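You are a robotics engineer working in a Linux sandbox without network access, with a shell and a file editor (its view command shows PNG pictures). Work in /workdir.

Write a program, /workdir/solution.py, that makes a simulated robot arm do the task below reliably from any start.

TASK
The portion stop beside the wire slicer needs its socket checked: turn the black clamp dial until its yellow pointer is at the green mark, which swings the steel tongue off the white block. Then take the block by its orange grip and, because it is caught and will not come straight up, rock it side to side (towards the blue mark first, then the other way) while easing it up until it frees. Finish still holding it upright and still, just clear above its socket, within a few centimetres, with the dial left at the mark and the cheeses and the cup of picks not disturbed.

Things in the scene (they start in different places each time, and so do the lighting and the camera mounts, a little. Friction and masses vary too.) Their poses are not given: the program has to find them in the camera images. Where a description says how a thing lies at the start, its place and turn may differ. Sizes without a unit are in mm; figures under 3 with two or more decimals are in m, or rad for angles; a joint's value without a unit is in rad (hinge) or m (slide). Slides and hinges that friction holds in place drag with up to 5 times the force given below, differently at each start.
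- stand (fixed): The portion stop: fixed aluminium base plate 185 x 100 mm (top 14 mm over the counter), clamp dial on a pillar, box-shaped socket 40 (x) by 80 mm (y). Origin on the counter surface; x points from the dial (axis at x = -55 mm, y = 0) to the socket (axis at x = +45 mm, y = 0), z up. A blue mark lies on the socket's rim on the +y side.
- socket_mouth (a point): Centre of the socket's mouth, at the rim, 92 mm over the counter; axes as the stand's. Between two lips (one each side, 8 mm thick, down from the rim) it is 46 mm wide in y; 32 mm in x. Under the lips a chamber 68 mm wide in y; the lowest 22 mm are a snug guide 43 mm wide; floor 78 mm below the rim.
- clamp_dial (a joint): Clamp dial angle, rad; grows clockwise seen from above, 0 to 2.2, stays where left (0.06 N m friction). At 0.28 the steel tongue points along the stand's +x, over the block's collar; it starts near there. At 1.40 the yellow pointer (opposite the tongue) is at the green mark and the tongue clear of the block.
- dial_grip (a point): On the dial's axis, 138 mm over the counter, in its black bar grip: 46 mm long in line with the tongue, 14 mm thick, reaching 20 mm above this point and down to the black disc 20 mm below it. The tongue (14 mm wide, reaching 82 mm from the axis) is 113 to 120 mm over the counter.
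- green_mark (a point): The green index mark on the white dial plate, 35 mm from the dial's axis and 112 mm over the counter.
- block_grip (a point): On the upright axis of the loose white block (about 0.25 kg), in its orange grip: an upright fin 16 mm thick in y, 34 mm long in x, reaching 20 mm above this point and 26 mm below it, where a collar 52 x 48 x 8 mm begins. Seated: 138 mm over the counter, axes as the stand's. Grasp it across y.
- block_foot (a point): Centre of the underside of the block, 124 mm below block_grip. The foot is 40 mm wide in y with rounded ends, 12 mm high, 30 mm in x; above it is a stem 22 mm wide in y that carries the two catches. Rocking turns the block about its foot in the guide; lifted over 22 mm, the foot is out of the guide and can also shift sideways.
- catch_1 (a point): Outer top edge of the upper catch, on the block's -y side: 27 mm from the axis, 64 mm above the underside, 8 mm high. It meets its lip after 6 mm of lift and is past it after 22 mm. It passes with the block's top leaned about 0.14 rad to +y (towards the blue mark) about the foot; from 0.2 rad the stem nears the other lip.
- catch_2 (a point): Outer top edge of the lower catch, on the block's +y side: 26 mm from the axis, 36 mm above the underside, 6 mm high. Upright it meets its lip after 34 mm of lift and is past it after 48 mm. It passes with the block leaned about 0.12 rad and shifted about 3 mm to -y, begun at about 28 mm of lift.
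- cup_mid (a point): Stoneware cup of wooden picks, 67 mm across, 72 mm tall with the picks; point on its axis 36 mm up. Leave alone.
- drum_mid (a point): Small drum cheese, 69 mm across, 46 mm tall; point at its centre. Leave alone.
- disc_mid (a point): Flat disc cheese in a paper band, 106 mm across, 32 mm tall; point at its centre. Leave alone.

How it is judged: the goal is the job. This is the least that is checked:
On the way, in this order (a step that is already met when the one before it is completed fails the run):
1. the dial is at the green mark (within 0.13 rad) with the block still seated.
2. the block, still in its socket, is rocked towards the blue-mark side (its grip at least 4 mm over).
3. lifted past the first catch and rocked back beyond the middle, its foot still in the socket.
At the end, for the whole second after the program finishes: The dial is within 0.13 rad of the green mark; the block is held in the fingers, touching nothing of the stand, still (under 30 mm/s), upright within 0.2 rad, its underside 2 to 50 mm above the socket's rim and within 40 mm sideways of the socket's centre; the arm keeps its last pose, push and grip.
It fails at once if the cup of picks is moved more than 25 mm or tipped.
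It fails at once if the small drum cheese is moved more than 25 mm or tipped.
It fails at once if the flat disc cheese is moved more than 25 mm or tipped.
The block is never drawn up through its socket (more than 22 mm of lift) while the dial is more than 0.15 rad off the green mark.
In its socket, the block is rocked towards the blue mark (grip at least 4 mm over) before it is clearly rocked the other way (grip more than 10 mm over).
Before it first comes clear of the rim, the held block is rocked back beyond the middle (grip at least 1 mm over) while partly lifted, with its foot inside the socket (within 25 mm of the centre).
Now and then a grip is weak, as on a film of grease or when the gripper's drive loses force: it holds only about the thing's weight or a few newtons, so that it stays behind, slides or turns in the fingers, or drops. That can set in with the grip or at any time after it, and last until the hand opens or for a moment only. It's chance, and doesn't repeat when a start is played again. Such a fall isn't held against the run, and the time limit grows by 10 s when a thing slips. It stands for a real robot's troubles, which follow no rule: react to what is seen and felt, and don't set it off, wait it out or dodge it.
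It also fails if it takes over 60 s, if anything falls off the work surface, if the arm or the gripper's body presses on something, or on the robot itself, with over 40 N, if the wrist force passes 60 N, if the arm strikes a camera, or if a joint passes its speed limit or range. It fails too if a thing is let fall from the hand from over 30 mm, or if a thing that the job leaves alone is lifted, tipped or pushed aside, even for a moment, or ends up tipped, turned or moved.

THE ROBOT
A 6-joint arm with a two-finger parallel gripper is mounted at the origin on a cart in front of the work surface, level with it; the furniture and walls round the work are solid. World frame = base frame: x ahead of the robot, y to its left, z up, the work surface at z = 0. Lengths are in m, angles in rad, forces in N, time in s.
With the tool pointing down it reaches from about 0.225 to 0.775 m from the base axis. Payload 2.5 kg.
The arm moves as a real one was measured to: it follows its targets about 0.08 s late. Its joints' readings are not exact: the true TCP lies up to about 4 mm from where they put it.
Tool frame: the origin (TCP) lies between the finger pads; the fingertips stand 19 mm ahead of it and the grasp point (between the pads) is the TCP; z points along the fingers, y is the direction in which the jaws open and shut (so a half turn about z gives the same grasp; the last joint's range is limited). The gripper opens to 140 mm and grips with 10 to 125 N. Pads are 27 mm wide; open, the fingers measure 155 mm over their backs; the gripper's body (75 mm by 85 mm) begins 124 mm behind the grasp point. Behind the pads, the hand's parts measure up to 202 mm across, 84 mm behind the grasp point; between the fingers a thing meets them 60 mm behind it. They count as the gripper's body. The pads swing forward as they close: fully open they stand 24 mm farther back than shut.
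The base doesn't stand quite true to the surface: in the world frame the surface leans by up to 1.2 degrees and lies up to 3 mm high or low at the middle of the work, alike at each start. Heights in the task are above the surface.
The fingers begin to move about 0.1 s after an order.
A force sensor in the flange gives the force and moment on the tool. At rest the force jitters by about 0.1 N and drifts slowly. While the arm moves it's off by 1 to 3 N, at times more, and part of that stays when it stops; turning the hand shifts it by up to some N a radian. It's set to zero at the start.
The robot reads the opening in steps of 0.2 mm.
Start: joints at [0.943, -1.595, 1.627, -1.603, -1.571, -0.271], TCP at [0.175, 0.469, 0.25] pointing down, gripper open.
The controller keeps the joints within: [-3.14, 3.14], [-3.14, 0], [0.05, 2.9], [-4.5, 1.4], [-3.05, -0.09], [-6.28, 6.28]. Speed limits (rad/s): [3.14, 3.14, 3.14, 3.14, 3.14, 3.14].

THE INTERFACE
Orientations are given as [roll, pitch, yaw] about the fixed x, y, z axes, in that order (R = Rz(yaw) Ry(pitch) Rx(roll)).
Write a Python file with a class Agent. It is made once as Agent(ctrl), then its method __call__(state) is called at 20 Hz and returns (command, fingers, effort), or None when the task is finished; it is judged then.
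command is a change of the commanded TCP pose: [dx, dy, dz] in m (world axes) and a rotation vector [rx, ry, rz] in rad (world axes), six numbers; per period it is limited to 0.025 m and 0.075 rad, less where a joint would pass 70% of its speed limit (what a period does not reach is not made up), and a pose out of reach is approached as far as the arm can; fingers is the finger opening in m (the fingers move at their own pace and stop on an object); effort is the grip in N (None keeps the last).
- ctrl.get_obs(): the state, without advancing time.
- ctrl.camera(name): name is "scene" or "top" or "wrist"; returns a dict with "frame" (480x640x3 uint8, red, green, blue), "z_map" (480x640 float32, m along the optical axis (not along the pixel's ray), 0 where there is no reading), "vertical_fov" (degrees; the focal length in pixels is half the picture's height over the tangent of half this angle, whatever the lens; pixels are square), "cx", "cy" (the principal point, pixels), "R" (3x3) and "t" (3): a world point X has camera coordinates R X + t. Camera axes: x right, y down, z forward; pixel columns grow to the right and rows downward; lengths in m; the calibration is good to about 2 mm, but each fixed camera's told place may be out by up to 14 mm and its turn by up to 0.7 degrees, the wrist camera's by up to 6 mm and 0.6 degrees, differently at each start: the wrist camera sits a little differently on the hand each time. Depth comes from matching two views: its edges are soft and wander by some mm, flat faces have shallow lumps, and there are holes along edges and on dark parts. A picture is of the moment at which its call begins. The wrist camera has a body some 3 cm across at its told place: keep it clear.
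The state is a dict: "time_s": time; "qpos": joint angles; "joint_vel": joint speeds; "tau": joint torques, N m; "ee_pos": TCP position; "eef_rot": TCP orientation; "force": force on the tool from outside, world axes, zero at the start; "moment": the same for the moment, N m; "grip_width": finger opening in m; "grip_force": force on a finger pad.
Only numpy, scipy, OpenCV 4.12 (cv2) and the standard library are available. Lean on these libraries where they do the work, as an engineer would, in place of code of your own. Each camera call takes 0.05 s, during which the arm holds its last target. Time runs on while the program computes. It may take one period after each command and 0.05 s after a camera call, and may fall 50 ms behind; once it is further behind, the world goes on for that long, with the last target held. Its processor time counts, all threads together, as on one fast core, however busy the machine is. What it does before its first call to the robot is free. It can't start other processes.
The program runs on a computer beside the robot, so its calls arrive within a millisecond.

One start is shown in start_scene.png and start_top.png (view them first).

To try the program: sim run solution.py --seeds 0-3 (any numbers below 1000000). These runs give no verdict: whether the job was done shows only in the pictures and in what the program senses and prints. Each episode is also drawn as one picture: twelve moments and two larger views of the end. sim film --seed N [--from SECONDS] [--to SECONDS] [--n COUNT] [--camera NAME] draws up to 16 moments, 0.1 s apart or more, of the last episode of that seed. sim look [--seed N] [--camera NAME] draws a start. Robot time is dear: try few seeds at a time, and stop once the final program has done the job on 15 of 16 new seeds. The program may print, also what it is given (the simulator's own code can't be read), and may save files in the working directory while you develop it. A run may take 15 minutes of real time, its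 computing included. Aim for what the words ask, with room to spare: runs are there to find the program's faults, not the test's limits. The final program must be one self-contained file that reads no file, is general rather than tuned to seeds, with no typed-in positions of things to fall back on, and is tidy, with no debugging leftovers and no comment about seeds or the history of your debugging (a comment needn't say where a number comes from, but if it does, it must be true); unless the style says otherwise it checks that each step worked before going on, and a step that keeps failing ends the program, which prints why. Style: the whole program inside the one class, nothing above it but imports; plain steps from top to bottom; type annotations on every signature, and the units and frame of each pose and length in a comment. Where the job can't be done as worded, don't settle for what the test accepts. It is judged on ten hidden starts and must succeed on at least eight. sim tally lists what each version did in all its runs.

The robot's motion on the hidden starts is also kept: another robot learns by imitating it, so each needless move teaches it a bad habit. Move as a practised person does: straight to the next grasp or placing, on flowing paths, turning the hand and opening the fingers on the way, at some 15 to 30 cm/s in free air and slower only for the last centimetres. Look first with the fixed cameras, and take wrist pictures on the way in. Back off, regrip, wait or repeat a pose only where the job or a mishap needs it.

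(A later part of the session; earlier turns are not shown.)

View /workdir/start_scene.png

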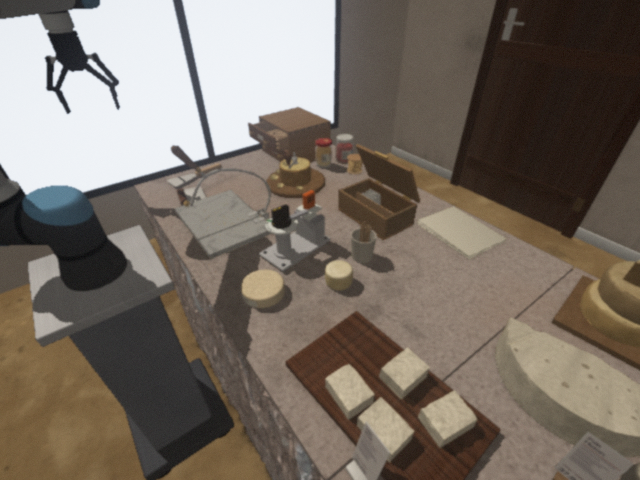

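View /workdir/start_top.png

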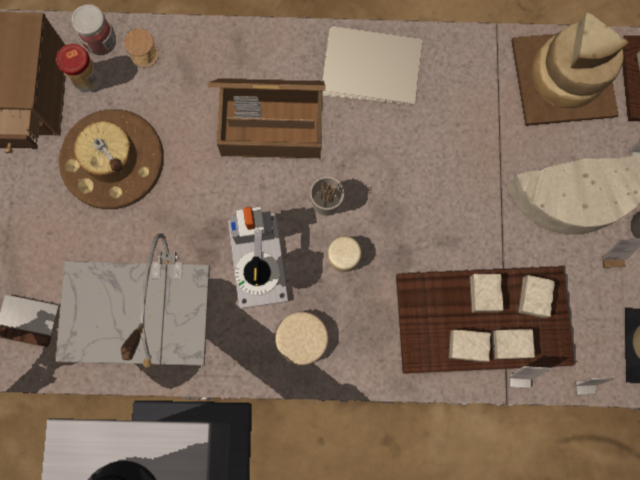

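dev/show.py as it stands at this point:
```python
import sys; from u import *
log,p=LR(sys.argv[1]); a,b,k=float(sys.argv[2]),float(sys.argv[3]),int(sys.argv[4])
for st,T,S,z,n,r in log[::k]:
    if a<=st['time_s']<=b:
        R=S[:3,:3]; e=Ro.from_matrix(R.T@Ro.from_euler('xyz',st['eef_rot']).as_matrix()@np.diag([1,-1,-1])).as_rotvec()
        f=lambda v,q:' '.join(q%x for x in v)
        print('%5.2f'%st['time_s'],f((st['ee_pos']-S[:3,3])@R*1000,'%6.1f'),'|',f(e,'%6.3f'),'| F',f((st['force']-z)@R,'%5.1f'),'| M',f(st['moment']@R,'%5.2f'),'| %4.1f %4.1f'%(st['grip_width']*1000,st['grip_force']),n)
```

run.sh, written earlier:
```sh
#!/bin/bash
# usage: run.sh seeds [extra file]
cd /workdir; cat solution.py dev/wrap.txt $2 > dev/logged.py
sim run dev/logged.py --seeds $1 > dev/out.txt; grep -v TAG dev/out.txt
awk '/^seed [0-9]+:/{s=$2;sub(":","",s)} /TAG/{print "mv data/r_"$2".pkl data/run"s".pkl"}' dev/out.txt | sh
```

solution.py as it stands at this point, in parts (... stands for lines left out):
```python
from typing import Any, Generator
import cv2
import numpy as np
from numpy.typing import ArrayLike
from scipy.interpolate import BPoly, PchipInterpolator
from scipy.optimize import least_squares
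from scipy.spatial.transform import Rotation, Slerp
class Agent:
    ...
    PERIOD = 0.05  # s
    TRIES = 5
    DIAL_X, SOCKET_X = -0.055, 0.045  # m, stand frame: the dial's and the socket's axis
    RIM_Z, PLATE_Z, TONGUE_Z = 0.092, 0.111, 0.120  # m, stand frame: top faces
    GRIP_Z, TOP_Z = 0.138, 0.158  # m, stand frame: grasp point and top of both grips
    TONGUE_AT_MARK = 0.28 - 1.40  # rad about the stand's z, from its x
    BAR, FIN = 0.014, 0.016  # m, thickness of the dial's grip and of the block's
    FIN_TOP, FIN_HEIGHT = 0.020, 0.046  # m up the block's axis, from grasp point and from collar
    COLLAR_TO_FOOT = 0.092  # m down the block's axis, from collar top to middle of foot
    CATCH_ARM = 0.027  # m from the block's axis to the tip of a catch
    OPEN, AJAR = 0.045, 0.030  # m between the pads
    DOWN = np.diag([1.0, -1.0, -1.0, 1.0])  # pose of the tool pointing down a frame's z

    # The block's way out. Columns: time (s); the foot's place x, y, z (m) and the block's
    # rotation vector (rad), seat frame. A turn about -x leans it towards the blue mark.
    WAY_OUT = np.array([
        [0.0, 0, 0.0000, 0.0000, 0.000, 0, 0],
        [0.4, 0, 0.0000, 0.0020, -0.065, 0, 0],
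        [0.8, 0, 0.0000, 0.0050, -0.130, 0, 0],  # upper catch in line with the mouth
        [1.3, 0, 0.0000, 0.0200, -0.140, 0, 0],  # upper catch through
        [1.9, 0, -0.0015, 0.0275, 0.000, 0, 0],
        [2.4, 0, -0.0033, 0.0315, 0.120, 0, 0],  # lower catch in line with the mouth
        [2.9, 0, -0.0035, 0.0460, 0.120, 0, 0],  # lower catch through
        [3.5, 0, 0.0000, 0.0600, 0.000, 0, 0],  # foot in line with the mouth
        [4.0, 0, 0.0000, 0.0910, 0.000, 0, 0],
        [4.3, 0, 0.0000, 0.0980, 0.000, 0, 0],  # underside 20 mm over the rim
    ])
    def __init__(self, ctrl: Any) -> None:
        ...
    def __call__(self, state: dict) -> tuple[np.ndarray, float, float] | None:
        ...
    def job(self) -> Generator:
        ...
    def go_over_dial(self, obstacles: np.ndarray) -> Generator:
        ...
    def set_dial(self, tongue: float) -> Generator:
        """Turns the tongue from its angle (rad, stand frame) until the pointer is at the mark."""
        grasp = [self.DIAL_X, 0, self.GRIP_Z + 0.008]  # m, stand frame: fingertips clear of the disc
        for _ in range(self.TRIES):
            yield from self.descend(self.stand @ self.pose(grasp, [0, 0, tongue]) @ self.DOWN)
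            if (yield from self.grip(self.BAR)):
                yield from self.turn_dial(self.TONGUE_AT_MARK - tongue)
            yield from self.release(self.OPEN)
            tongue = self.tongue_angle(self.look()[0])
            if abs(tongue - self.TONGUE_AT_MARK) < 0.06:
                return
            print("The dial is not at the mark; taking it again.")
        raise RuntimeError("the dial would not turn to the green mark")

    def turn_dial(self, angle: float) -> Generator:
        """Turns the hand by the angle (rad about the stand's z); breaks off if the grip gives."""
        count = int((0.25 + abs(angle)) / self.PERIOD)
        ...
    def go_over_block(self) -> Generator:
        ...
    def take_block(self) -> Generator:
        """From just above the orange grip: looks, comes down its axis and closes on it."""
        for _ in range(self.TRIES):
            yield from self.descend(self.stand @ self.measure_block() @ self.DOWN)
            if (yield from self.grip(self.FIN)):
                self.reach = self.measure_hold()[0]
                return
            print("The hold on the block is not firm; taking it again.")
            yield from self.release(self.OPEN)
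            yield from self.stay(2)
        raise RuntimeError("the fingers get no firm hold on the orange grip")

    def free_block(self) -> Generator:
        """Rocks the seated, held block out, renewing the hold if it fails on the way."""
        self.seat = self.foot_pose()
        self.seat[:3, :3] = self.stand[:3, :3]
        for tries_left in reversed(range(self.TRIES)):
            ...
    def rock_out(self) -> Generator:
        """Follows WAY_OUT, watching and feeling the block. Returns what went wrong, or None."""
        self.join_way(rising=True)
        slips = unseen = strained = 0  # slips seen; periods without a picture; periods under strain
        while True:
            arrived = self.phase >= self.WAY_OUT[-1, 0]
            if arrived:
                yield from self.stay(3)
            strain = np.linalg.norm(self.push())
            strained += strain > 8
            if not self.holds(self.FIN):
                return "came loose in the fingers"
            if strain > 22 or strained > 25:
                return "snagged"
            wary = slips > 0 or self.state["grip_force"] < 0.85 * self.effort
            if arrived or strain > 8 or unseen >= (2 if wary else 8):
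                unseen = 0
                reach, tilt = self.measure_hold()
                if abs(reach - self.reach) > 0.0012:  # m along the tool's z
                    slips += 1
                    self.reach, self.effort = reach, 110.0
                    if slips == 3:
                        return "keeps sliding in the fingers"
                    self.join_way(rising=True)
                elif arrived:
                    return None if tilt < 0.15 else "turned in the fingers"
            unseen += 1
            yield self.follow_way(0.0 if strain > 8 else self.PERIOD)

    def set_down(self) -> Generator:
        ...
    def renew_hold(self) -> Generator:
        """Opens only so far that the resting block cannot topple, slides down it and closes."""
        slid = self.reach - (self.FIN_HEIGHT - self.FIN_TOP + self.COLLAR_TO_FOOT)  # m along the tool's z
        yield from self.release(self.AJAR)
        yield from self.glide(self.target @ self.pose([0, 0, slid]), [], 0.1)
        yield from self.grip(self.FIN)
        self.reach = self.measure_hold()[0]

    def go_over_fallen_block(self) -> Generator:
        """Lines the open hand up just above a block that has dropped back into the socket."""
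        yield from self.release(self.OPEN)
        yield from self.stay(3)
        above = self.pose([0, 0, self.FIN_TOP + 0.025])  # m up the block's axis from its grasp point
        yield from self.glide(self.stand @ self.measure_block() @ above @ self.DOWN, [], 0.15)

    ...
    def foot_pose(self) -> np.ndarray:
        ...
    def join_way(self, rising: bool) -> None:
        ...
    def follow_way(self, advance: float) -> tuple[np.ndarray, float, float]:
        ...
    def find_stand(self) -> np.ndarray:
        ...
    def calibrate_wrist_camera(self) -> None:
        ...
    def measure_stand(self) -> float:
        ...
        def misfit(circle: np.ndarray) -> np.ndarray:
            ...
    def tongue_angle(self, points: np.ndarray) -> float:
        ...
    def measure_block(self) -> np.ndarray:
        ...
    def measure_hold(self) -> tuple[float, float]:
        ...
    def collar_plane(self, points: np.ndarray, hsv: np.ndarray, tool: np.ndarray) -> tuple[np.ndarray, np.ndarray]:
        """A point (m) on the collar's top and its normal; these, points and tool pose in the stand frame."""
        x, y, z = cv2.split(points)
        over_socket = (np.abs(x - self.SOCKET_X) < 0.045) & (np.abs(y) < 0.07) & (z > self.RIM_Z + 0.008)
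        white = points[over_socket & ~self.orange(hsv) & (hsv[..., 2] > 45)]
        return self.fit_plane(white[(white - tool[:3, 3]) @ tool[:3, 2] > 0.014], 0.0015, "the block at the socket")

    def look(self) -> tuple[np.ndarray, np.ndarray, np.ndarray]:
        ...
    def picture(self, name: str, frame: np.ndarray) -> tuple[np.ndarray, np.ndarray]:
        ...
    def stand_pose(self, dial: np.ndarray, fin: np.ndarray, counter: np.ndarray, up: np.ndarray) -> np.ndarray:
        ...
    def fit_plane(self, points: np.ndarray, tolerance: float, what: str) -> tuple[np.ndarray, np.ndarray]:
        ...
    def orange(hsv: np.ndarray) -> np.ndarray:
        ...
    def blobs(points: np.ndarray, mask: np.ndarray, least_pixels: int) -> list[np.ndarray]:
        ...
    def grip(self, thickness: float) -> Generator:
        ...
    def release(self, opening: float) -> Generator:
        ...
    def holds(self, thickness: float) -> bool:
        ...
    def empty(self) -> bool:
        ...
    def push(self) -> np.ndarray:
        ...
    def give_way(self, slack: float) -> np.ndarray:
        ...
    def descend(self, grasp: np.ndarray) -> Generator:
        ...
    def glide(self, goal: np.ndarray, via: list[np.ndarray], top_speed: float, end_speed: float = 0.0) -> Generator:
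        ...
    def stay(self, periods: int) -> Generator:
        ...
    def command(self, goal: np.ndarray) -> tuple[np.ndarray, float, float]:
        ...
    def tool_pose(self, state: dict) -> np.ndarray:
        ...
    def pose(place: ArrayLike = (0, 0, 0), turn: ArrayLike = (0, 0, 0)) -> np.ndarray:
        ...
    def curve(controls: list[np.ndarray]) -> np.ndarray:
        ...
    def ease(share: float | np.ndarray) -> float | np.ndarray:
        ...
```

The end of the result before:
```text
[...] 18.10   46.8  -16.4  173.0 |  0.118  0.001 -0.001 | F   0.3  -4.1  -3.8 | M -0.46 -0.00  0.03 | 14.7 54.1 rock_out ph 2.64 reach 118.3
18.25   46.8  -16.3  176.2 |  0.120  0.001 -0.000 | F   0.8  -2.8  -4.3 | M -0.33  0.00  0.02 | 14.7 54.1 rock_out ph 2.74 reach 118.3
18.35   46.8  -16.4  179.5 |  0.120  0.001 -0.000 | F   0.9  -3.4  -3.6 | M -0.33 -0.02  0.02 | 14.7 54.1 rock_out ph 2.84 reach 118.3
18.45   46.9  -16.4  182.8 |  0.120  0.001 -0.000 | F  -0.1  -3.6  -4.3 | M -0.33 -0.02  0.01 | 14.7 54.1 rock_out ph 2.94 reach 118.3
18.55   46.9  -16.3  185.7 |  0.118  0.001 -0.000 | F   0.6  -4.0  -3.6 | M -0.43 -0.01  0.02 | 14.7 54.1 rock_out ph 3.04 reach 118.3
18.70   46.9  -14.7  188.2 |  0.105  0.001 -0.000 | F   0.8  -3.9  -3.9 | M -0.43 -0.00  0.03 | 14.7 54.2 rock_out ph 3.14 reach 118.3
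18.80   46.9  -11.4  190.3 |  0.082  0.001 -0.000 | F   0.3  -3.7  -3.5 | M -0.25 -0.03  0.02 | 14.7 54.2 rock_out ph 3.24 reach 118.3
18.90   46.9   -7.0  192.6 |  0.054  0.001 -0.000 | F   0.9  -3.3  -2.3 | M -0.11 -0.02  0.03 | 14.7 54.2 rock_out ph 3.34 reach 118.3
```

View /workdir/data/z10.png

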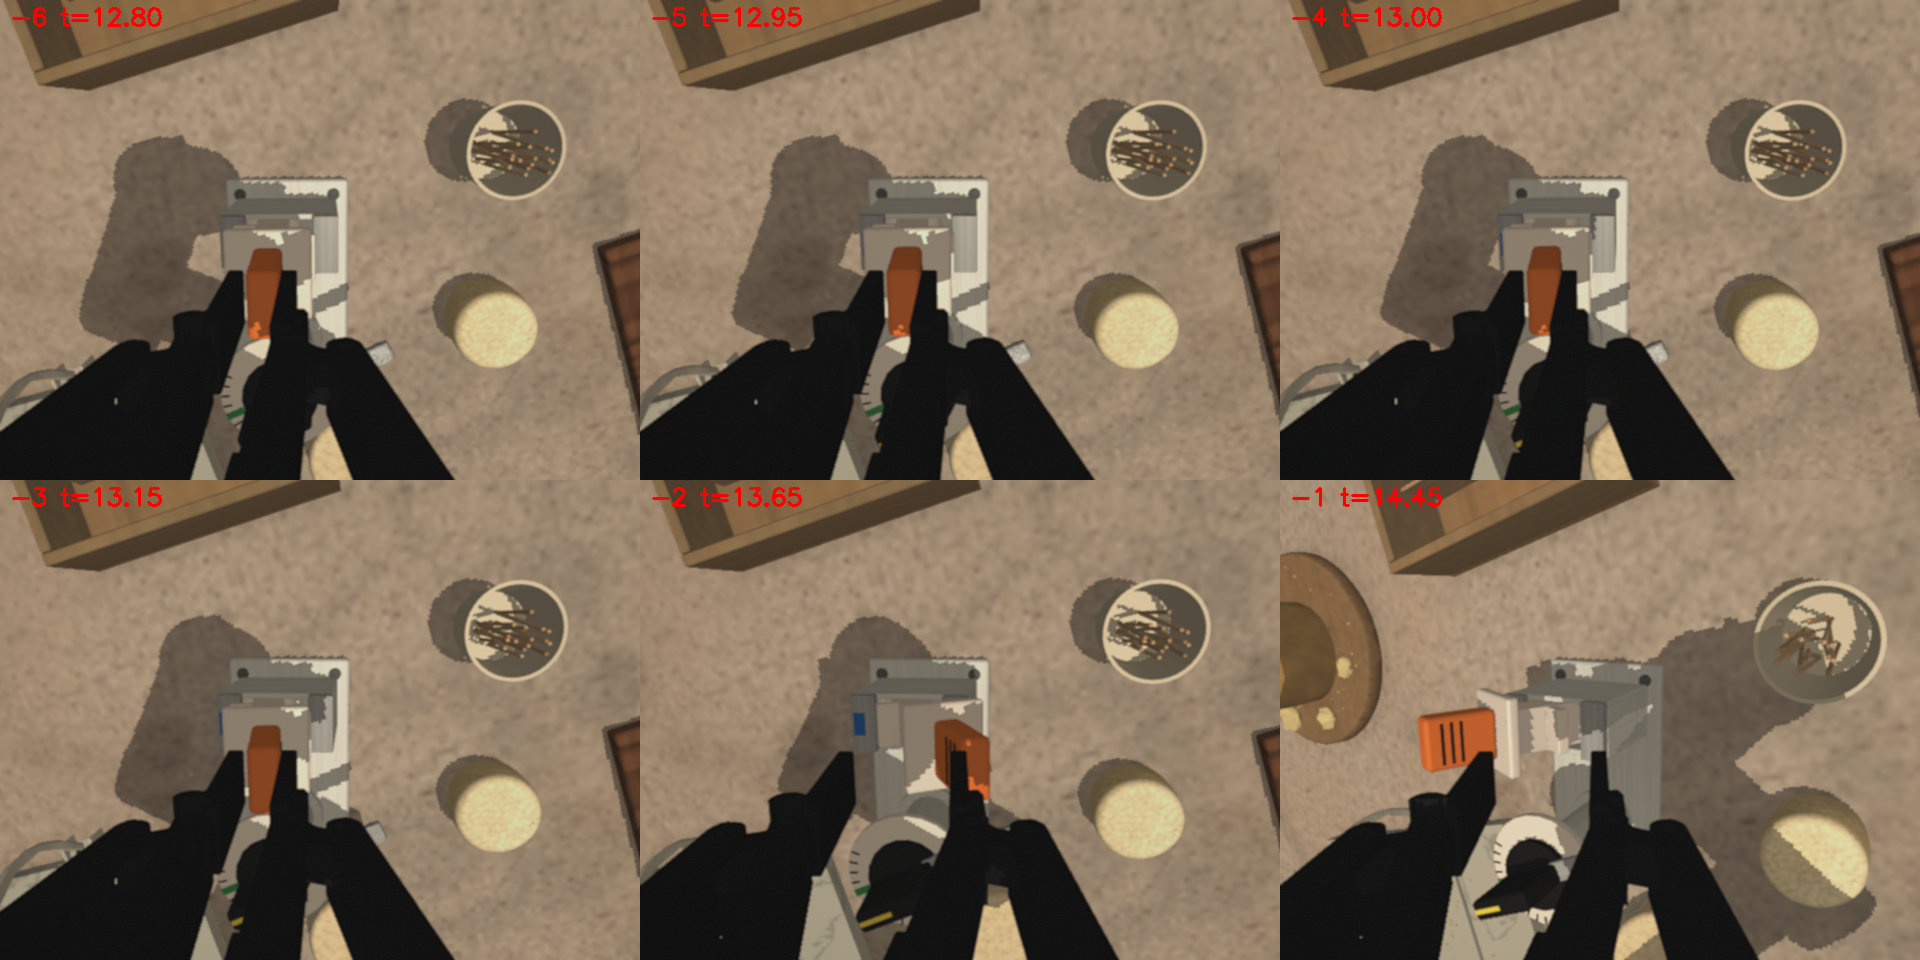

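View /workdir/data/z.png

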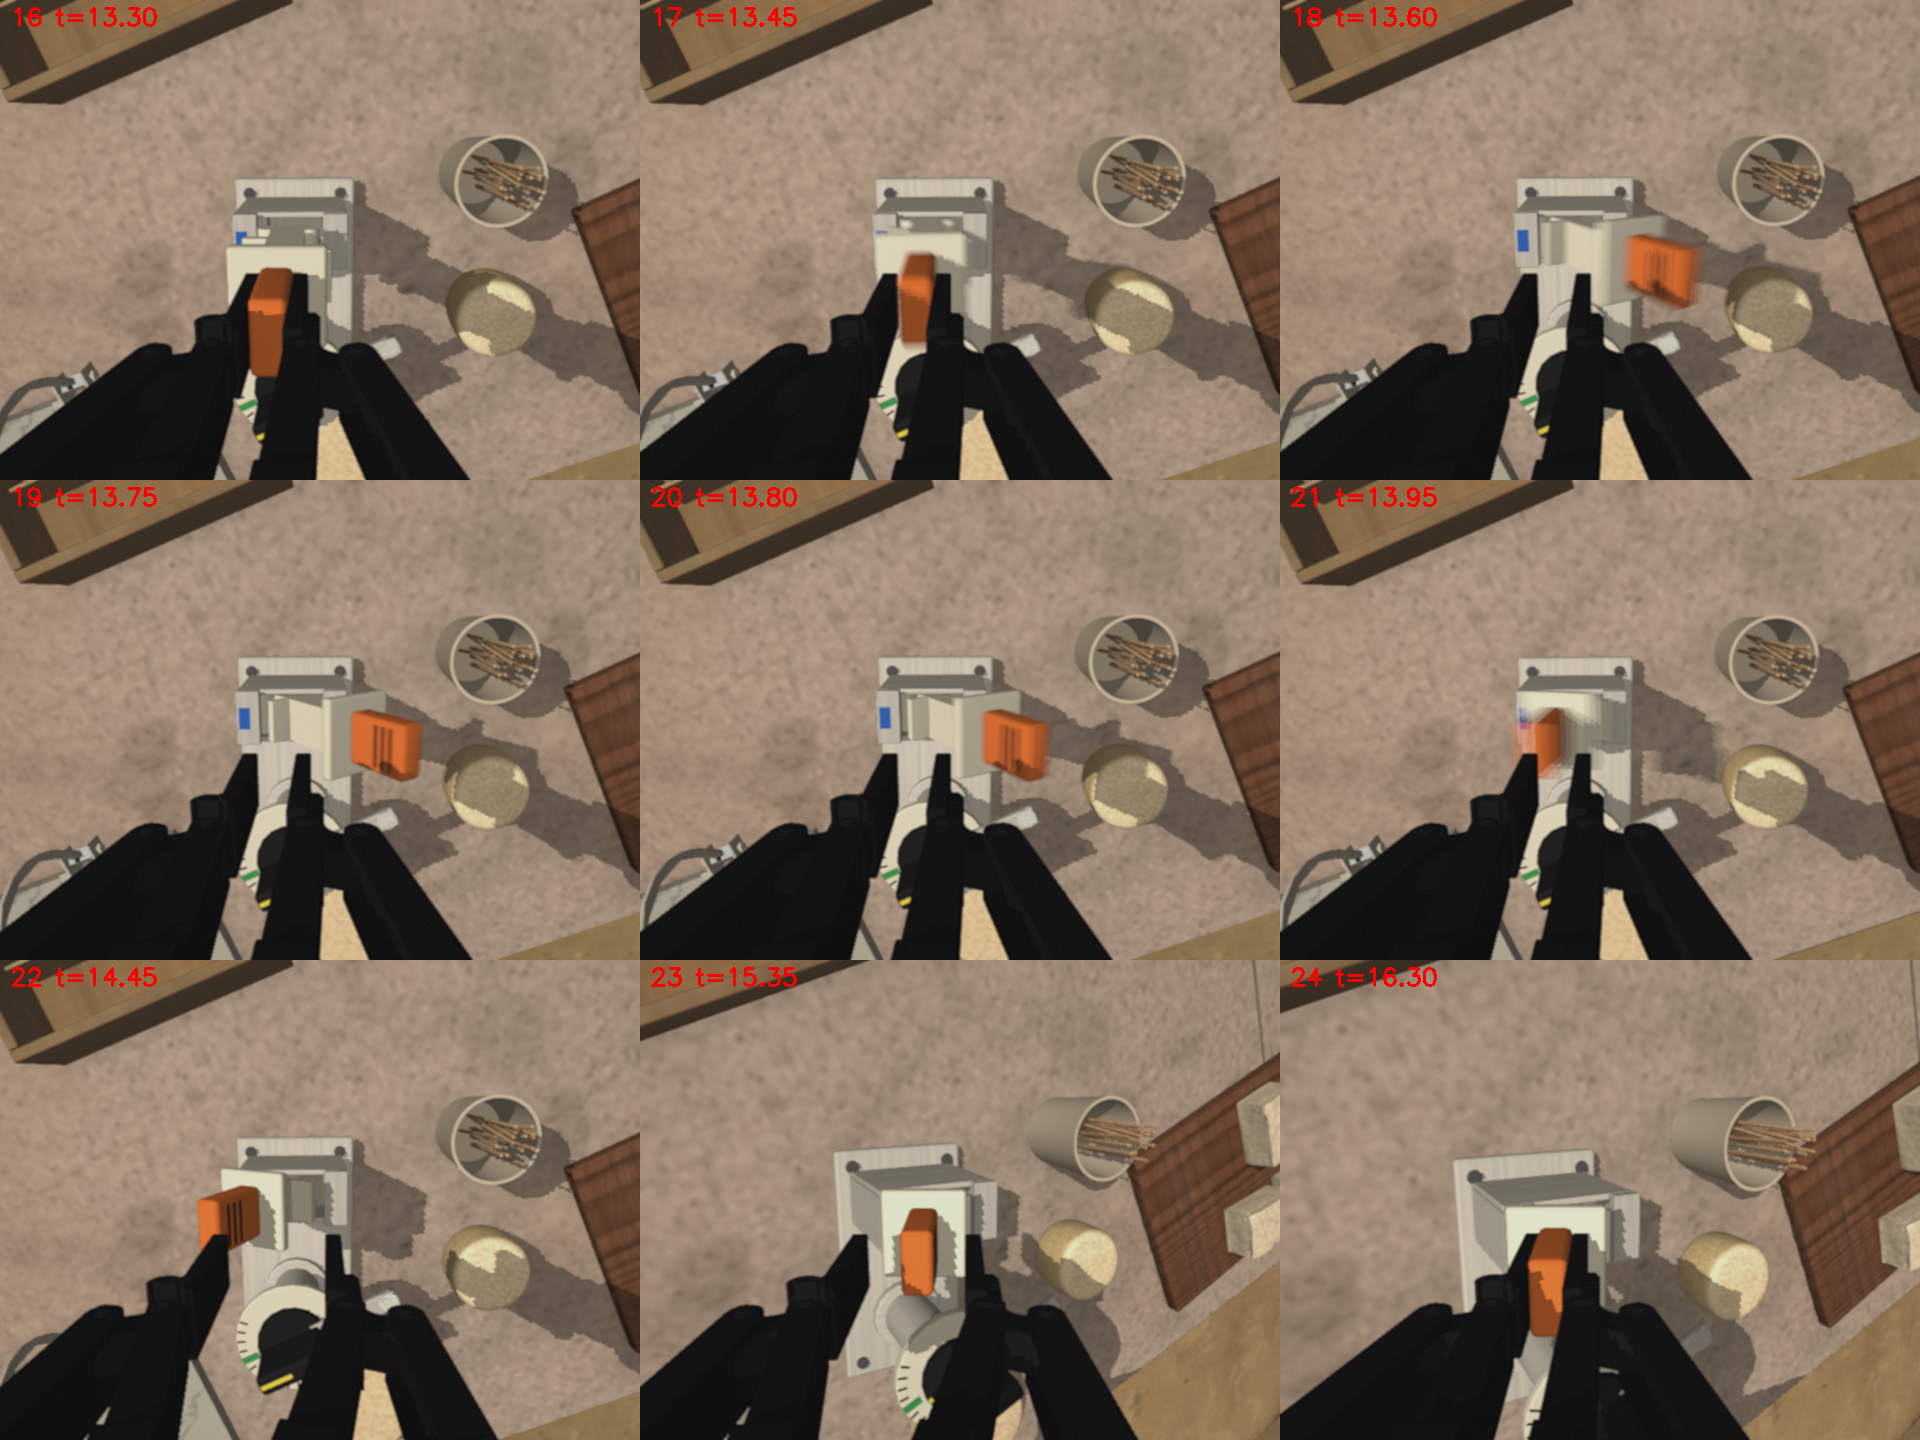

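```bash
cd /workdir; python3 - <<'E'
s=open('solution.py').read()
s=s.replace("""        yield from self.release(self.OPEN)
        yield from self.stay(3)
        above =""","""        yield from self.release(self.OPEN)
        places = []  # of the orange grip, m, stand frame
        while len(places) < 3 or np.ptp(places[-3:], axis=0).max() > 0.002:
            yield from self.stay(2)
            points, hsv, _ = self.look()
            fin = points[self.orange(hsv) & self.over_socket(points, 0.11)]
            if len(fin) < 100 or len(places) > 30:
                raise RuntimeError("the block dropped and did not come to rest in its socket")
            places.append(fin.mean(axis=0))
        above =""")
s=s.replace('''"""Lines the open hand up just above a block that has dropped back into the socket."""''','''"""Watches a dropped block come to rest in the socket, and lines the open hand up above it."""''')
s=s.replace("""        x, y, z = cv2.split(points)
        over_socket = (np.abs(x - self.SOCKET_X) < 0.045) & (np.abs(y) < 0.07) & (z > self.RIM_Z + 0.008)
        white = points[over_socket & ~self.orange(hsv) & (hsv[..., 2] > 45)]
        return self.fit_plane(white[(white - tool[:3, 3]) @ tool[:3, 2] > 0.014], 0.0015, "the block at the socket")
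""","""        white = points[self.over_socket(points, 0.07) & ~self.orange(hsv) & (hsv[..., 2] > 45)]
        past_fingers = (white - tool[:3, 3]) @ tool[:3, 2] > 0.014  # m along the tool's z
        return self.fit_plane(white[past_fingers], 0.0015, "the block at the socket")

    def over_socket(self, points: np.ndarray, sideways: float) -> np.ndarray:
        \"\"\"Which points lie above the socket's rim, within sideways of its axis in y (m, stand frame).\"\"\"
        x, y, z = cv2.split(points)
        return (np.abs(x - self.SOCKET_X) < 0.045) & (np.abs(y) < sideways) & (z > self.RIM_Z + 0.008)
""")
s=s.replace("""                    if slips == 3:
                        return "keeps sliding in the fingers"
""","""                    if slips == 3 or reach > self.GRIP_TO_FOOT + 0.018:
                        return "slid in the fingers"
""")
s=s.replace("""    COLLAR_TO_FOOT = 0.092  # m down the block's axis, from collar top to middle of foot
""","""    GRIP_TO_FOOT, COLLAR_TO_FOOT = 0.118, 0.092  # m down the block's axis to the middle of the foot
""")
s=s.replace("(self.FIN_HEIGHT - self.FIN_TOP + self.COLLAR_TO_FOOT)","self.GRIP_TO_FOOT")
open('solution.py','w').write(s)
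w=open('dev/wrap.txt').read()
w=w.replace("        s.put(1, (n, st, r)); return r","""        s.n = getattr(s, 'n', 0) + 1
        s.put(1, (n, st, r if s.n <= 7 else {'frame': r['frame'][::2, ::2].copy()})); return r""")
open('dev/wrap.txt','w').write(w)
E
grep -c over_socket solution.py
f(){ (cat dev/fault.txt; echo "MODE,AT,STEPS='$2',$3,$4") > dev/f.txt; dev/run.sh $1 dev/f.txt; }
f 10 slide 3.7 8; f 11 slide 4.1 8; f 12 loose 4.2 0; f 13 slide 2.7 8
```

```text
3
seed 10: ran (17.5 s)
  peaks (forces smoothed over 0.04 s; joint_speed as a share of its limit): {'wrist_N': 23.57, 'joint_speed': 0.42}
  printed:
    dial 0.454
    dial 1.385
    7.40 block [ 4.720e+01 -1.000e-01  1.404e+02] [0. 0. 1.]
    FAULT slide 12.45
    The block slid in the fingers; taking it again.
    Done: the dial is at the mark and the block is held clear of its socket.
    reach 0.3 0.2 0.3 0.2 0.3 0.2 0.2 0.2 0.1 0.2 0.2 26.6 30.4 32.9 34.6 36.4 -1.0 -1.0 -1.0 -1.1 -1.1
    END t=16.1 underside rel. mouth [ 2.1 -0.  21.9] track err 0.0004 cal [-3.1 -3.1 -1.6]
seed 10 drawn, picture: /workdir/pics/film_24_10.png
1 run
seed 11: ran (22.0 s)
  peaks (forces smoothed over 0.04 s; joint_speed as a share of its limit): {'wrist_N': 16.88, 'joint_speed': 0.42}
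  printed:
    dial 0.298
    dial 1.382
    7.70 block [ 47.    1.4 140.2] [0. 0. 1.]
    FAULT slide 13.25
    The block slid in the fingers; taking it again.
    14.70 block [ 48.3  35.8 148.6] [-0.    0.45  0.89]
    15.70 block [ 47.6  36.7 149.9] [-0.    0.45  0.89]
    Done: the dial is at the mark and the block is held clear of its socket.
    reach 0.1 0.0 0.1 -0.0 -0.1 0.1 0.1 0.1 0.1 -0.1 0.1 -0.2 32.2 47.8 20.0 38.2 66.5 0.2 0.1 0.1 0.4 0.4 0.2 0.2 0.3 0.3 0.3
    END t=20.6 underside rel. mouth [ 1.7  0.9 21.7] track err 0.0008 cal [-4.3  2.8 -2.5]
seed 11 drawn, picture: /workdir/pics/film_25_11.png
1 run
seed 12: ran (25.15 s)
  peaks (forces smoothed over 0.04 s; joint_speed as a share of its limit): {'wrist_N': 4.86, 'joint_speed': 0.41}
  printed:
    dial 0.139
    dial 1.387
    7.80 block [4.690e+01 1.000e-01 1.406e+02] [0. 0. 1.]
    FAULT loose 13.45
    The block came loose in the fingers; taking it again.
    Done: the dial is at the mark and the block is held clear of its socket.
    reach 0.0 -0.1 0.1 -0.1 -0.2 0.1 0.1 -0.1 -0.0 0.0 -0.1 0.1 0.1 -0.1 -0.1 -0.1 0.1 -0.1 -0.0 0.1 -0.2 -0.1 0.0 0.1 0.0 -0.1 0.0 -0.1 0.1 0.1 0.0 0.1 -0.0 -0.1 -0.1 -0.2 -0.1 -0.2 -0.0 0.0 0.0 -0.1 -0.1 0.0 -0.0 -0.1 -0.1 -0.2 -0.2 0.0 -0.2 -0.0 -0.0 -0.2 -0.0 -0.1 0.0 -0.0 -0.1 -0.1 -0.2 -0.0 -0.0 0.1 -0.2 -0.1 -0.2 -0.1 -0.0 -0.1 0.0 -0.0 -0.1 0.0 -0.1
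    END t=23.8 underside rel. mouth [ 1.7  0.2 22.3] track err 0.0006 cal [ 1.9  0.2 -6.9]
seed 12 drawn, picture: /workdir/pics/film_26_12.png
1 run
seed 13: ran (19.65 s)
  peaks (forces smoothed over 0.04 s; joint_speed as a share of its limit): {'wrist_N': 47.14, 'joint_speed': 0.42}
  printed:
    dial 0.270
    dial 1.407
    7.65 block [ 46.3   0.9 139.8] [0. 0. 1.]
    FAULT slide 11.55
    The block slid in the fingers; taking it again.
    Done: the dial is at the mark and the block is held clear of its socket.
    reach -0.1 -0.3 -0.2 -0.1 -0.1 -0.2 -0.3 -0.3 16.4 20.0 21.5 22.9 24.8 25.9 25.9 25.9 25.9 26.0 9.9 9.9 10.1 10.1 10.0 10.1 10.1 10.1 10.0 9.9 10.0
    END t=18.3 underside rel. mouth [ 1.2  1.  21.6] track err 0.0004 cal [ 0.2  4.  -7. ]
seed 13 drawn, picture: /workdir/pics/film_27_13.png
1 run
```

```bash
cd /workdir; python3 dev/show.py 13 11.5 15.4 1 |sed 's/free_block.//'| cut -c1-160; echo;  python3 dev/show.py 10 12.6 14.8 1 |sed 's/free_block.//'| cut -c1-160
```

```text
11.50   46.1  -16.6  172.9 |  0.120  0.001 -0.000 | F  -0.6  -1.0  -2.7 | M -0.28  0.02 -0.10 | 14.7 49.3 rock_out ph 2.65 reach 117.9
11.55   46.2  -16.6  174.3 |  0.120  0.001 -0.000 | F  -0.4  -1.5  -2.3 | M -0.28  0.01 -0.09 | 14.7 49.3 rock_out ph 2.70 reach 117.9
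11.60   46.2  -16.6  175.9 |  0.120  0.001 -0.000 | F  -0.3  -1.2  -2.4 | M -0.27  0.01 -0.09 | 14.7 30.0 rock_out ph 2.75 reach 117.9
11.70   46.3  -16.7  178.5 |  0.120  0.000 -0.000 | F  -0.1  -2.4  -0.4 | M -0.25  0.02 -0.09 | 17.5 30.0 rock_out ph 2.80 reach 117.9
11.75   46.2  -16.5  179.6 |  0.120  0.000  0.000 | F  -0.7  -2.0  -1.2 | M -0.27  0.10 -0.08 | 17.5 30.0 rock_out ph 2.31 reach 134.4
11.85   46.3  -16.7  182.0 |  0.120 -0.000  0.000 | F   0.3  -1.2  -0.8 | M -0.06  0.02 -0.09 | 17.5 30.0 rock_out ph 2.31 reach 134.4
11.90   46.2  -16.9  183.1 |  0.118  0.000 -0.000 | F   0.5  -1.2  -0.9 | M -0.05  0.02 -0.07 | 17.5 30.0 set_down ph 1.68 reach 139.5
12.05   46.3  -17.1  185.8 |  0.111 -0.000 -0.000 | F   0.5  -3.8   0.1 | M -0.21 -0.04 -0.10 | 17.5 30.0 set_down ph 1.68 reach 139.5
12.10   46.2  -15.7  185.7 |  0.098  0.000 -0.001 | F   0.2  -2.4  -1.0 | M -0.18 -0.00 -0.09 | 17.5 30.0 set_down ph 1.56 reach 140.9
12.20   46.3  -11.2  186.2 |  0.074  0.000  0.000 | F  -0.0  -1.8   0.1 | M -0.15  0.04 -0.10 | 17.5 30.0 set_down ph 1.56 reach 140.9
12.25   46.3   -9.6  186.3 |  0.059  0.000 -0.000 | F  -0.2  -1.9  -0.1 | M -0.19  0.02 -0.12 | 17.5 30.0 set_down ph 1.42 reach 142.8
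12.35   46.5   -5.6  187.0 |  0.032 -0.001  0.000 | F  -0.2  -2.4   6.0 | M -0.61  0.18 -0.12 | 10.3 30.0 set_down ph 1.42 reach 142.8
12.40   46.5   -3.7  187.0 |  0.018 -0.001 -0.000 | F   0.0  -2.2   2.3 | M -0.45 -0.06 -0.12 | 10.1 30.0 set_down ph 1.35 reach 143.9
12.50   46.3    0.9  186.7 | -0.006 -0.000  0.000 | F   0.6  -1.8  -0.2 | M -0.01 -0.04 -0.12 | 10.1 30.0 set_down ph 1.35 reach 143.9
12.55   46.2    2.6  186.5 | -0.021  0.000 -0.000 | F  -0.1  -1.8  -1.9 | M -0.05  0.01 -0.11 | 10.1 109.0 set_down ph 1.35 reach 143.9
12.65   46.2    7.1  186.2 | -0.046  0.001  0.000 | F   0.9  -2.3  -2.2 | M  0.01  0.00 -0.10 | 10.1 109.0 set_down ph 1.35 reach 143.9
12.70   46.2    8.8  186.1 | -0.061  0.001 -0.000 | F   0.3  -1.6  -2.5 | M  0.07 -0.00 -0.12 | 10.1 108.9 set_down ph 1.35 reach 143.9
12.80   46.2   13.2  185.8 | -0.086  0.001  0.000 | F  -0.0  -1.7  -2.1 | M  0.12  0.01 -0.12 | 10.1 109.0 set_down ph 1.35 reach 143.9
12.85   46.2   14.9  185.6 | -0.101  0.001 -0.000 | F   0.1  -1.1  -1.9 | M  0.18  0.02 -0.13 | 10.1 108.9 set_down ph 1.25 reach 143.9
12.95   46.2   19.3  185.0 | -0.125  0.000  0.001 | F  -0.4  -0.4  -1.2 | M  0.35  0.01 -0.12 | 10.1 109.0 set_down ph 1.15 reach 143.9
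13.00   46.3   20.3  183.8 | -0.134 -0.000  0.000 | F   0.6   1.4  -1.6 | M  0.59 -0.01 -0.13 | 10.1 109.0 set_down ph 1.05 reach 143.9
13.10   47.0   21.3  181.8 | -0.139 -0.003  0.001 | F  -3.8   7.6  29.4 | M  1.60  1.72 -0.43 | 10.1 112.3 renew_hold/release ph 1.05 reach 143.9
13.15   47.6   21.2  181.3 | -0.139 -0.006  0.000 | F  -7.1  12.6  46.4 | M  2.42  3.00 -0.66 | 10.1 114.2 renew_hold/release ph 1.05 reach 143.9
13.20   47.8   21.2  181.3 | -0.139 -0.008  0.000 | F  -8.0  12.6  46.8 | M  2.42  3.32 -0.70 | 10.1 114.2 renew_hold/release ph 1.05 reach 143.9
13.25   47.4   21.0  180.2 | -0.139 -0.006  0.000 | F  -0.0  -0.6   0.7 | M  0.32 -0.03 -0.11 | 20.0  0.0 renew_hold/release ph 1.05 reach 143.9
13.30   46.4   20.9  177.7 | -0.138 -0.002  0.000 | F   0.1  -0.3  -1.3 | M  0.26  0.06 -0.14 | 29.4  0.0 renew_hold/glide ph 1.05 reach 143.9
13.35   46.3   20.7  176.7 | -0.137 -0.000  0.000 | F   0.5  -0.2  -0.1 | M  0.31  0.00 -0.12 | 29.9  0.0 renew_hold/glide ph 1.05 reach 143.9
13.40   46.4   20.3  175.4 | -0.138 -0.001 -0.000 | F  -0.4  -2.2   1.1 | M -0.15  0.17 -0.15 | 29.9  0.4 renew_hold/glide ph 1.05 reach 143.9
13.45   46.5   20.0  172.7 | -0.138 -0.001 -0.000 | F  -0.0  -0.5   0.3 | M  0.30  0.02 -0.13 | 29.9  0.0 renew_hold/glide ph 1.05 reach 143.9
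13.50   46.5   19.4  168.5 | -0.138 -0.001 -0.000 | F  -0.3  -0.3   0.1 | M  0.27  0.00 -0.14 | 29.9  0.1 renew_hold/glide ph 1.05 reach 143.9
13.55   46.4   18.8  163.7 | -0.137 -0.000 -0.000 | F   0.0  -1.0  -0.5 | M  0.26  0.01 -0.13 | 29.9  0.1 renew_hold/glide ph 1.05 reach 143.9
13.60   46.3   18.2  159.4 | -0.137  0.000 -0.000 | F  -0.4  -0.9  -1.6 | M  0.25 -0.00 -0.12 | 29.9  0.1 renew_hold/glide ph 1.05 reach 143.9
13.65   46.2   17.8  155.8 | -0.137  0.000 -0.000 | F   0.2  -0.4  -1.2 | M  0.26  0.01 -0.14 | 29.9  0.1 renew_hold/glide ph 1.05 reach 143.9
13.70   46.2   17.4  153.1 | -0.137  0.000 -0.000 | F   0.2  -0.0  -0.2 | M  0.25  0.01 -0.15 | 29.9  0.1 renew_hold/grip/stay ph 1.05 reach 143.9
13.75   46.2   17.1  151.5 | -0.137  0.000 -0.000 | F   0.2   0.2  -0.8 | M  0.27  0.01 -0.14 | 29.9  0.1 renew_hold/grip/stay ph 1.05 reach 143.9
13.80   46.2   17.1  150.9 | -0.137  0.001 -0.000 | F   0.0   0.0   0.0 | M  0.26  0.01 -0.15 | 29.9  0.1 renew_hold/grip ph 1.05 reach 143.9
13.85   46.2   17.0  150.8 | -0.137  0.000 -0.000 | F   0.4   0.2   0.3 | M  0.25  0.01 -0.14 | 20.0  0.1 renew_hold/grip ph 1.05 reach 143.9
13.90   46.3   17.1  150.9 | -0.137 -0.000 -0.000 | F  -0.1   1.0   0.3 | M  0.61  0.03 -0.15 | 15.4 18.6 renew_hold/grip ph 1.05 reach 143.9
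13.95   46.4   17.0  151.0 | -0.137 -0.000 -0.000 | F   0.1  -0.0   0.9 | M  0.30 -0.19 -0.12 | 14.3 52.5 renew_hold/grip ph 1.05 reach 143.9
14.00   46.4   17.0  151.0 | -0.137 -0.000 -0.000 | F   0.4   0.1   1.0 | M  0.30 -0.18 -0.12 | 14.3 52.5 rock_out ph 0.70 reach 127.9
14.10   46.3   17.1  151.1 | -0.135 -0.000  0.000 | F  -0.2   0.9  -2.2 | M  0.51 -0.05 -0.13 | 14.3 52.2 rock_out ph 0.75 reach 127.9
14.15   46.1   17.0  151.7 | -0.128  0.001  0.000 | F   0.0  -0.9  -2.7 | M  0.27  0.02 -0.14 | 14.3 52.1 rock_out ph 0.80 reach 127.9
14.20   46.2   16.9  152.7 | -0.127  0.000 -0.000 | F   0.2  -0.4  -2.3 | M  0.31 -0.02 -0.14 | 14.3 52.1 rock_out ph 0.85 reach 127.9
14.25   46.2   17.2  153.3 | -0.129  0.000 -0.000 | F   0.5  -0.2  -2.9 | M  0.42 -0.02 -0.13 | 14.3 52.1 rock_out ph 0.90 reach 127.9
14.30   46.1   17.6  154.0 | -0.131  0.001 -0.000 | F   0.1  -0.4  -3.0 | M  0.43 -0.01 -0.12 | 14.3 52.1 rock_out ph 0.95 reach 127.9
14.35   46.1   17.9  155.0 | -0.132  0.001  0.000 | F   0.4   0.2  -3.0 | M  0.43 -0.02 -0.14 | 14.3 52.1 rock_out ph 1.00 reach 127.9
14.40   46.1   18.1  156.4 | -0.134  0.001  0.000 | F   0.5   0.4  -2.5 | M  0.43 -0.02 -0.16 | 14.3 52.1 rock_out ph 1.05 reach 127.9
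14.45   46.1   18.3  158.0 | -0.135  0.001  0.000 | F   0.7   0.2  -3.0 | M  0.44 -0.03 -0.15 | 14.3 52.1 rock_out ph 1.10 reach 127.9
14.55   46.2   18.5  160.6 | -0.137  0.000  0.000 | F   1.0   0.5  -3.8 | M  0.43 -0.04 -0.14 | 14.3 52.1 rock_out ph 1.15 reach 127.9
14.60   46.1   18.6  161.7 | -0.138  0.001  0.000 | F   1.2  -0.0  -4.2 | M  0.45 -0.03 -0.14 | 14.3 52.1 rock_out ph 1.20 reach 127.9
14.65   46.1   18.7  163.4 | -0.138  0.001  0.000 | F   0.7   0.0  -3.3 | M  0.44 -0.04 -0.13 | 14.3 52.1 rock_out ph 1.25 reach 127.9
14.70   46.2   18.8  165.1 | -0.139  0.001  0.000 | F   0.5  -0.3  -3.2 | M  0.44 -0.04 -0.13 | 14.3 52.1 rock_out ph 1.30 reach 127.9
14.75   46.2   18.8  166.6 | -0.139  0.000  0.000 | F  -0.0  -0.4  -2.3 | M  0.44 -0.01 -0.12 | 14.3 52.1 rock_out ph 1.35 reach 127.9
14.80   46.2   18.8  167.8 | -0.139  0.000  0.000 | F   0.3  -0.3  -2.4 | M  0.47 -0.00 -0.12 | 14.3 52.1 rock_out ph 1.40 reach 127.9
14.85   46.2   18.6  168.8 | -0.138  0.000  0.000 | F  -0.1   0.2  -2.2 | M  0.52 -0.01 -0.12 | 14.3 52.1 rock_out ph 1.45 reach 127.9
14.90   46.2   18.2  169.7 | -0.133  0.001  0.000 | F  -0.5   0.6  -2.6 | M  0.51 -0.01 -0.15 | 14.3 52.1 rock_out ph 1.50 reach 127.9
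15.00   46.2   16.6  171.0 | -0.124  0.000  0.000 | F   0.1   1.0  -2.6 | M  0.51 -0.02 -0.13 | 14.3 52.1 rock_out ph 1.55 reach 127.9
15.05   46.2   15.9  171.5 | -0.116  0.001  0.000 | F  -0.0   0.6  -2.2 | M  0.52  0.01 -0.15 | 14.3 52.1 rock_out ph 1.60 reach 127.9
15.10   46.2   14.4  172.3 | -0.105  0.001  0.000 | F  -0.4   0.0  -1.8 | M  0.41  0.01 -0.13 | 14.3 52.1 rock_out ph 1.65 reach 127.9
15.15   46.2   12.5  173.1 | -0.092  0.001  0.000 | F  -0.2   0.2  -2.0 | M  0.35  0.01 -0.14 | 14.3 52.1 rock_out ph 1.70 reach 127.9
15.20   46.2   10.5  173.8 | -0.077  0.001  0.000 | F  -0.4  -0.1  -3.1 | M  0.28 -0.01 -0.15 | 14.3 52.1 rock_out ph 1.75 reach 127.9
15.25   46.2    8.3  174.5 | -0.062  0.001  0.000 | F  -0.1   0.4  -1.6 | M  0.23 -0.01 -0.16 | 14.3 52.1 rock_out ph 1.80 reach 127.9
15.30   46.2    6.1  175.2 | -0.047  0.001  0.000 | F   0.4  -0.2  -1.4 | M  0.19 -0.00 -0.13 | 14.3 52.1 rock_out ph 1.85 reach 127.9
15.35   46.2    4.0  175.8 | -0.032  0.001  0.000 | F  -0.4  -0.5  -1.0 | M  0.12  0.01 -0.13 | 14.3 52.1 rock_out ph 1.90 reach 127.9

12.60   47.2   -0.1  212.2 | -0.000 -0.000  0.000 | F   0.3   0.6  -1.1 | M -0.02  0.03 -0.02 | 17.5 30.0 rock_out ph 3.80 reach 118.3
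12.65   47.1   -0.2  214.7 | -0.000  0.000 -0.000 | F   2.3   4.8  -1.1 | M  1.14 -0.25 -0.04 | 17.5 30.0 set_down ph 3.04 reach 148.4
12.80   47.3   -0.4  219.9 |  0.002 -0.000  0.000 | F   0.8   2.9  -0.4 | M  0.26  0.04 -0.00 | 17.5 30.0 set_down ph 3.04 reach 148.4
12.85   47.3   -2.1  219.9 |  0.015 -0.000  0.001 | F   1.1   0.5  -0.3 | M  0.04  0.04  0.02 | 17.5 30.0 set_down ph 2.93 reach 150.9
12.95   47.2   -7.2  219.6 |  0.040  0.000 -0.000 | F   0.9   2.0  -0.1 | M  0.00  0.04 -0.01 | 17.5 30.0 set_down ph 2.93 reach 150.9
13.00   47.2   -9.4  219.6 |  0.054  0.000  0.000 | F   0.6   1.1  -0.7 | M -0.10  0.04 -0.02 | 17.5 30.0 set_down ph 2.86 reach 152.6
13.10   47.2  -14.6  219.2 |  0.079  0.000 -0.000 | F   0.1   1.9  -0.5 | M -0.08  0.03 -0.03 | 17.5 30.0 set_down ph 2.86 reach 152.6
13.15   47.2  -16.8  219.1 |  0.094  0.000  0.000 | F  -0.1   1.6  -0.4 | M -0.19  0.05 -0.00 | 17.5 30.0 set_down ph 2.71 reach 154.4
13.25   47.3  -22.0  218.4 |  0.116 -0.000 -0.001 | F   0.1  -3.7   9.3 | M -0.80  0.29  0.03 |  9.9 30.0 renew_hold/release ph 2.71 reach 154.4
13.30   47.7  -23.0  217.7 |  0.117 -0.003 -0.001 | F  -2.0  -6.8  23.7 | M -1.07  0.99  0.15 |  8.1 30.0 renew_hold/release ph 2.71 reach 154.4
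13.35   47.8  -23.3  217.5 |  0.117 -0.004 -0.001 | F  -2.9  -6.0  24.2 | M -0.88  1.17  0.19 |  8.1 30.0 renew_hold/release ph 2.71 reach 154.4
13.40   47.7  -23.0  217.1 |  0.118 -0.003 -0.001 | F  -0.3   1.0   1.1 | M -0.12  0.04 -0.01 | 17.9  0.0 renew_hold/release ph 2.71 reach 154.4
13.45   47.2  -22.3  215.8 |  0.119 -0.001 -0.000 | F   0.5   0.8  -1.2 | M -0.19  0.05 -0.00 | 28.8  0.1 renew_hold/glide ph 2.71 reach 154.4
13.50   47.2  -22.2  215.3 |  0.120 -0.000 -0.000 | F   0.5  -0.7   1.7 | M -0.65  0.04 -0.02 | 29.9  0.5 renew_hold/glide ph 2.71 reach 154.4
13.55   47.3  -22.1  214.1 |  0.119 -0.001 -0.000 | F   0.6  -0.7   2.6 | M -0.63  0.07 -0.02 | 29.9  0.5 renew_hold/glide ph 2.71 reach 154.4
13.60   47.4  -21.8  211.4 |  0.119 -0.001 -0.000 | F   0.8  -1.6   2.4 | M -0.64  0.06 -0.02 | 29.9  0.5 renew_hold/glide ph 2.71 reach 154.4
13.65   47.4  -21.3  207.2 |  0.119 -0.001 -0.000 | F   0.3  -1.5   1.3 | M -0.61  0.04 -0.01 | 29.9  0.5 renew_hold/glide ph 2.71 reach 154.4
13.70   47.3  -20.7  202.3 |  0.119 -0.001 -0.000 | F   0.0  -0.5   0.8 | M -0.60  0.04 -0.02 | 29.9  0.5 renew_hold/glide ph 2.71 reach 154.4
13.75   47.3  -20.1  197.4 |  0.119 -0.000 -0.000 | F   0.4  -0.3   1.1 | M -0.61  0.04  0.00 | 29.9  0.5 renew_hold/glide ph 2.71 reach 154.4
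13.80   47.2  -19.5  192.5 |  0.120 -0.000 -0.000 | F   0.6  -1.5   0.5 | M -0.60  0.05  0.00 | 29.9  0.5 renew_hold/glide ph 2.71 reach 154.4
13.85   47.2  -18.9  188.1 |  0.120 -0.000 -0.000 | F   1.0  -1.4   0.1 | M -0.60  0.05 -0.00 | 29.9  0.5 renew_hold/glide ph 2.71 reach 154.4
13.90   47.2  -18.5  184.5 |  0.120  0.000 -0.000 | F   0.9  -0.3   0.4 | M -0.61  0.06 -0.01 | 29.9  0.5 renew_hold/glide ph 2.71 reach 154.4
13.95   47.2  -18.1  181.8 |  0.120  0.000 -0.000 | F   0.2  -0.8   0.4 | M -0.59  0.05  0.00 | 29.9  0.5 renew_hold/grip/stay ph 2.71 reach 154.4
14.00   47.2  -17.9  180.0 |  0.120  0.000 -0.000 | F   0.5  -0.5   0.4 | M -0.60  0.04 -0.01 | 29.9  0.5 renew_hold/grip/stay ph 2.71 reach 154.4
14.05   47.1  -17.8  179.3 |  0.120  0.000 -0.000 | F   0.0   0.0   0.0 | M -0.59  0.05  0.00 | 29.9  0.5 renew_hold/grip ph 2.71 reach 154.4
14.10   47.2  -17.8  179.2 |  0.120 -0.000 -0.000 | F  -1.1   0.7   9.7 | M  0.54  0.31  0.04 | 20.2 13.6 renew_hold/grip ph 2.71 reach 154.4
14.15   48.0  -17.6  180.5 |  0.120 -0.003  0.000 | F   1.0   1.1  23.1 | M  1.94  0.11  0.04 | 15.2 48.4 renew_hold/grip ph 2.71 reach 154.4
14.20   47.4  -17.8  179.9 |  0.119 -0.001  0.000 | F   0.3   2.3  -3.2 | M -0.01 -0.14 -0.03 | 14.7 54.6 rock_out ph 2.79 reach 117.0
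14.30   47.0  -17.6  179.1 |  0.120  0.001 -0.000 | F  -0.4   1.6  -3.7 | M -0.38  0.04 -0.03 | 14.7 54.8 rock_out ph 2.84 reach 117.0
14.35   47.0  -17.5  180.1 |  0.120  0.001 -0.000 | F  -0.6   1.5  -3.3 | M -0.35  0.03 -0.01 | 14.7 54.8 rock_out ph 2.89 reach 117.0
14.40   47.0  -17.5  181.6 |  0.120  0.001 -0.000 | F  -0.9   1.1  -3.2 | M -0.34  0.03 -0.01 | 14.7 54.8 rock_out ph 2.94 reach 117.0
14.45   47.1  -17.6  183.1 |  0.120  0.001 -0.000 | F  -0.6   0.4  -3.1 | M -0.35  0.03 -0.00 | 14.7 54.8 rock_out ph 2.99 reach 117.0
14.50   47.1  -17.5  184.5 |  0.119  0.000 -0.000 | F  -0.2   0.0  -3.2 | M -0.43  0.02 -0.01 | 14.7 54.8 rock_out ph 3.04 reach 117.0
14.55   47.1  -17.0  185.7 |  0.114  0.000 -0.000 | F  -0.6  -0.1  -3.3 | M -0.45  0.02  0.00 | 14.7 54.8 rock_out ph 3.09 reach 117.0
14.60   47.1  -16.0  186.9 |  0.107  0.001 -0.000 | F   0.4   0.3  -3.8 | M -0.40  0.03 -0.01 | 14.7 54.8 rock_out ph 3.14 reach 117.0
14.65   47.1  -14.4  188.0 |  0.097  0.001 -0.000 | F  -0.5   0.9  -3.3 | M -0.37  0.02 -0.01 | 14.7 54.9 rock_out ph 3.19 reach 117.0
14.75   47.1  -11.5  189.8 |  0.079  0.000  0.000 | F  -0.8   0.2  -3.2 | M -0.40  0.02 -0.02 | 14.7 54.8 rock_out ph 3.24 reach 117.0
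14.80   47.1  -10.3  190.4 |  0.069  0.001 -0.000 | F  -0.4   0.4  -4.7 | M -0.32  0.03 -0.02 | 14.7 54.8 rock_out ph 3.29 reach 117.0
```

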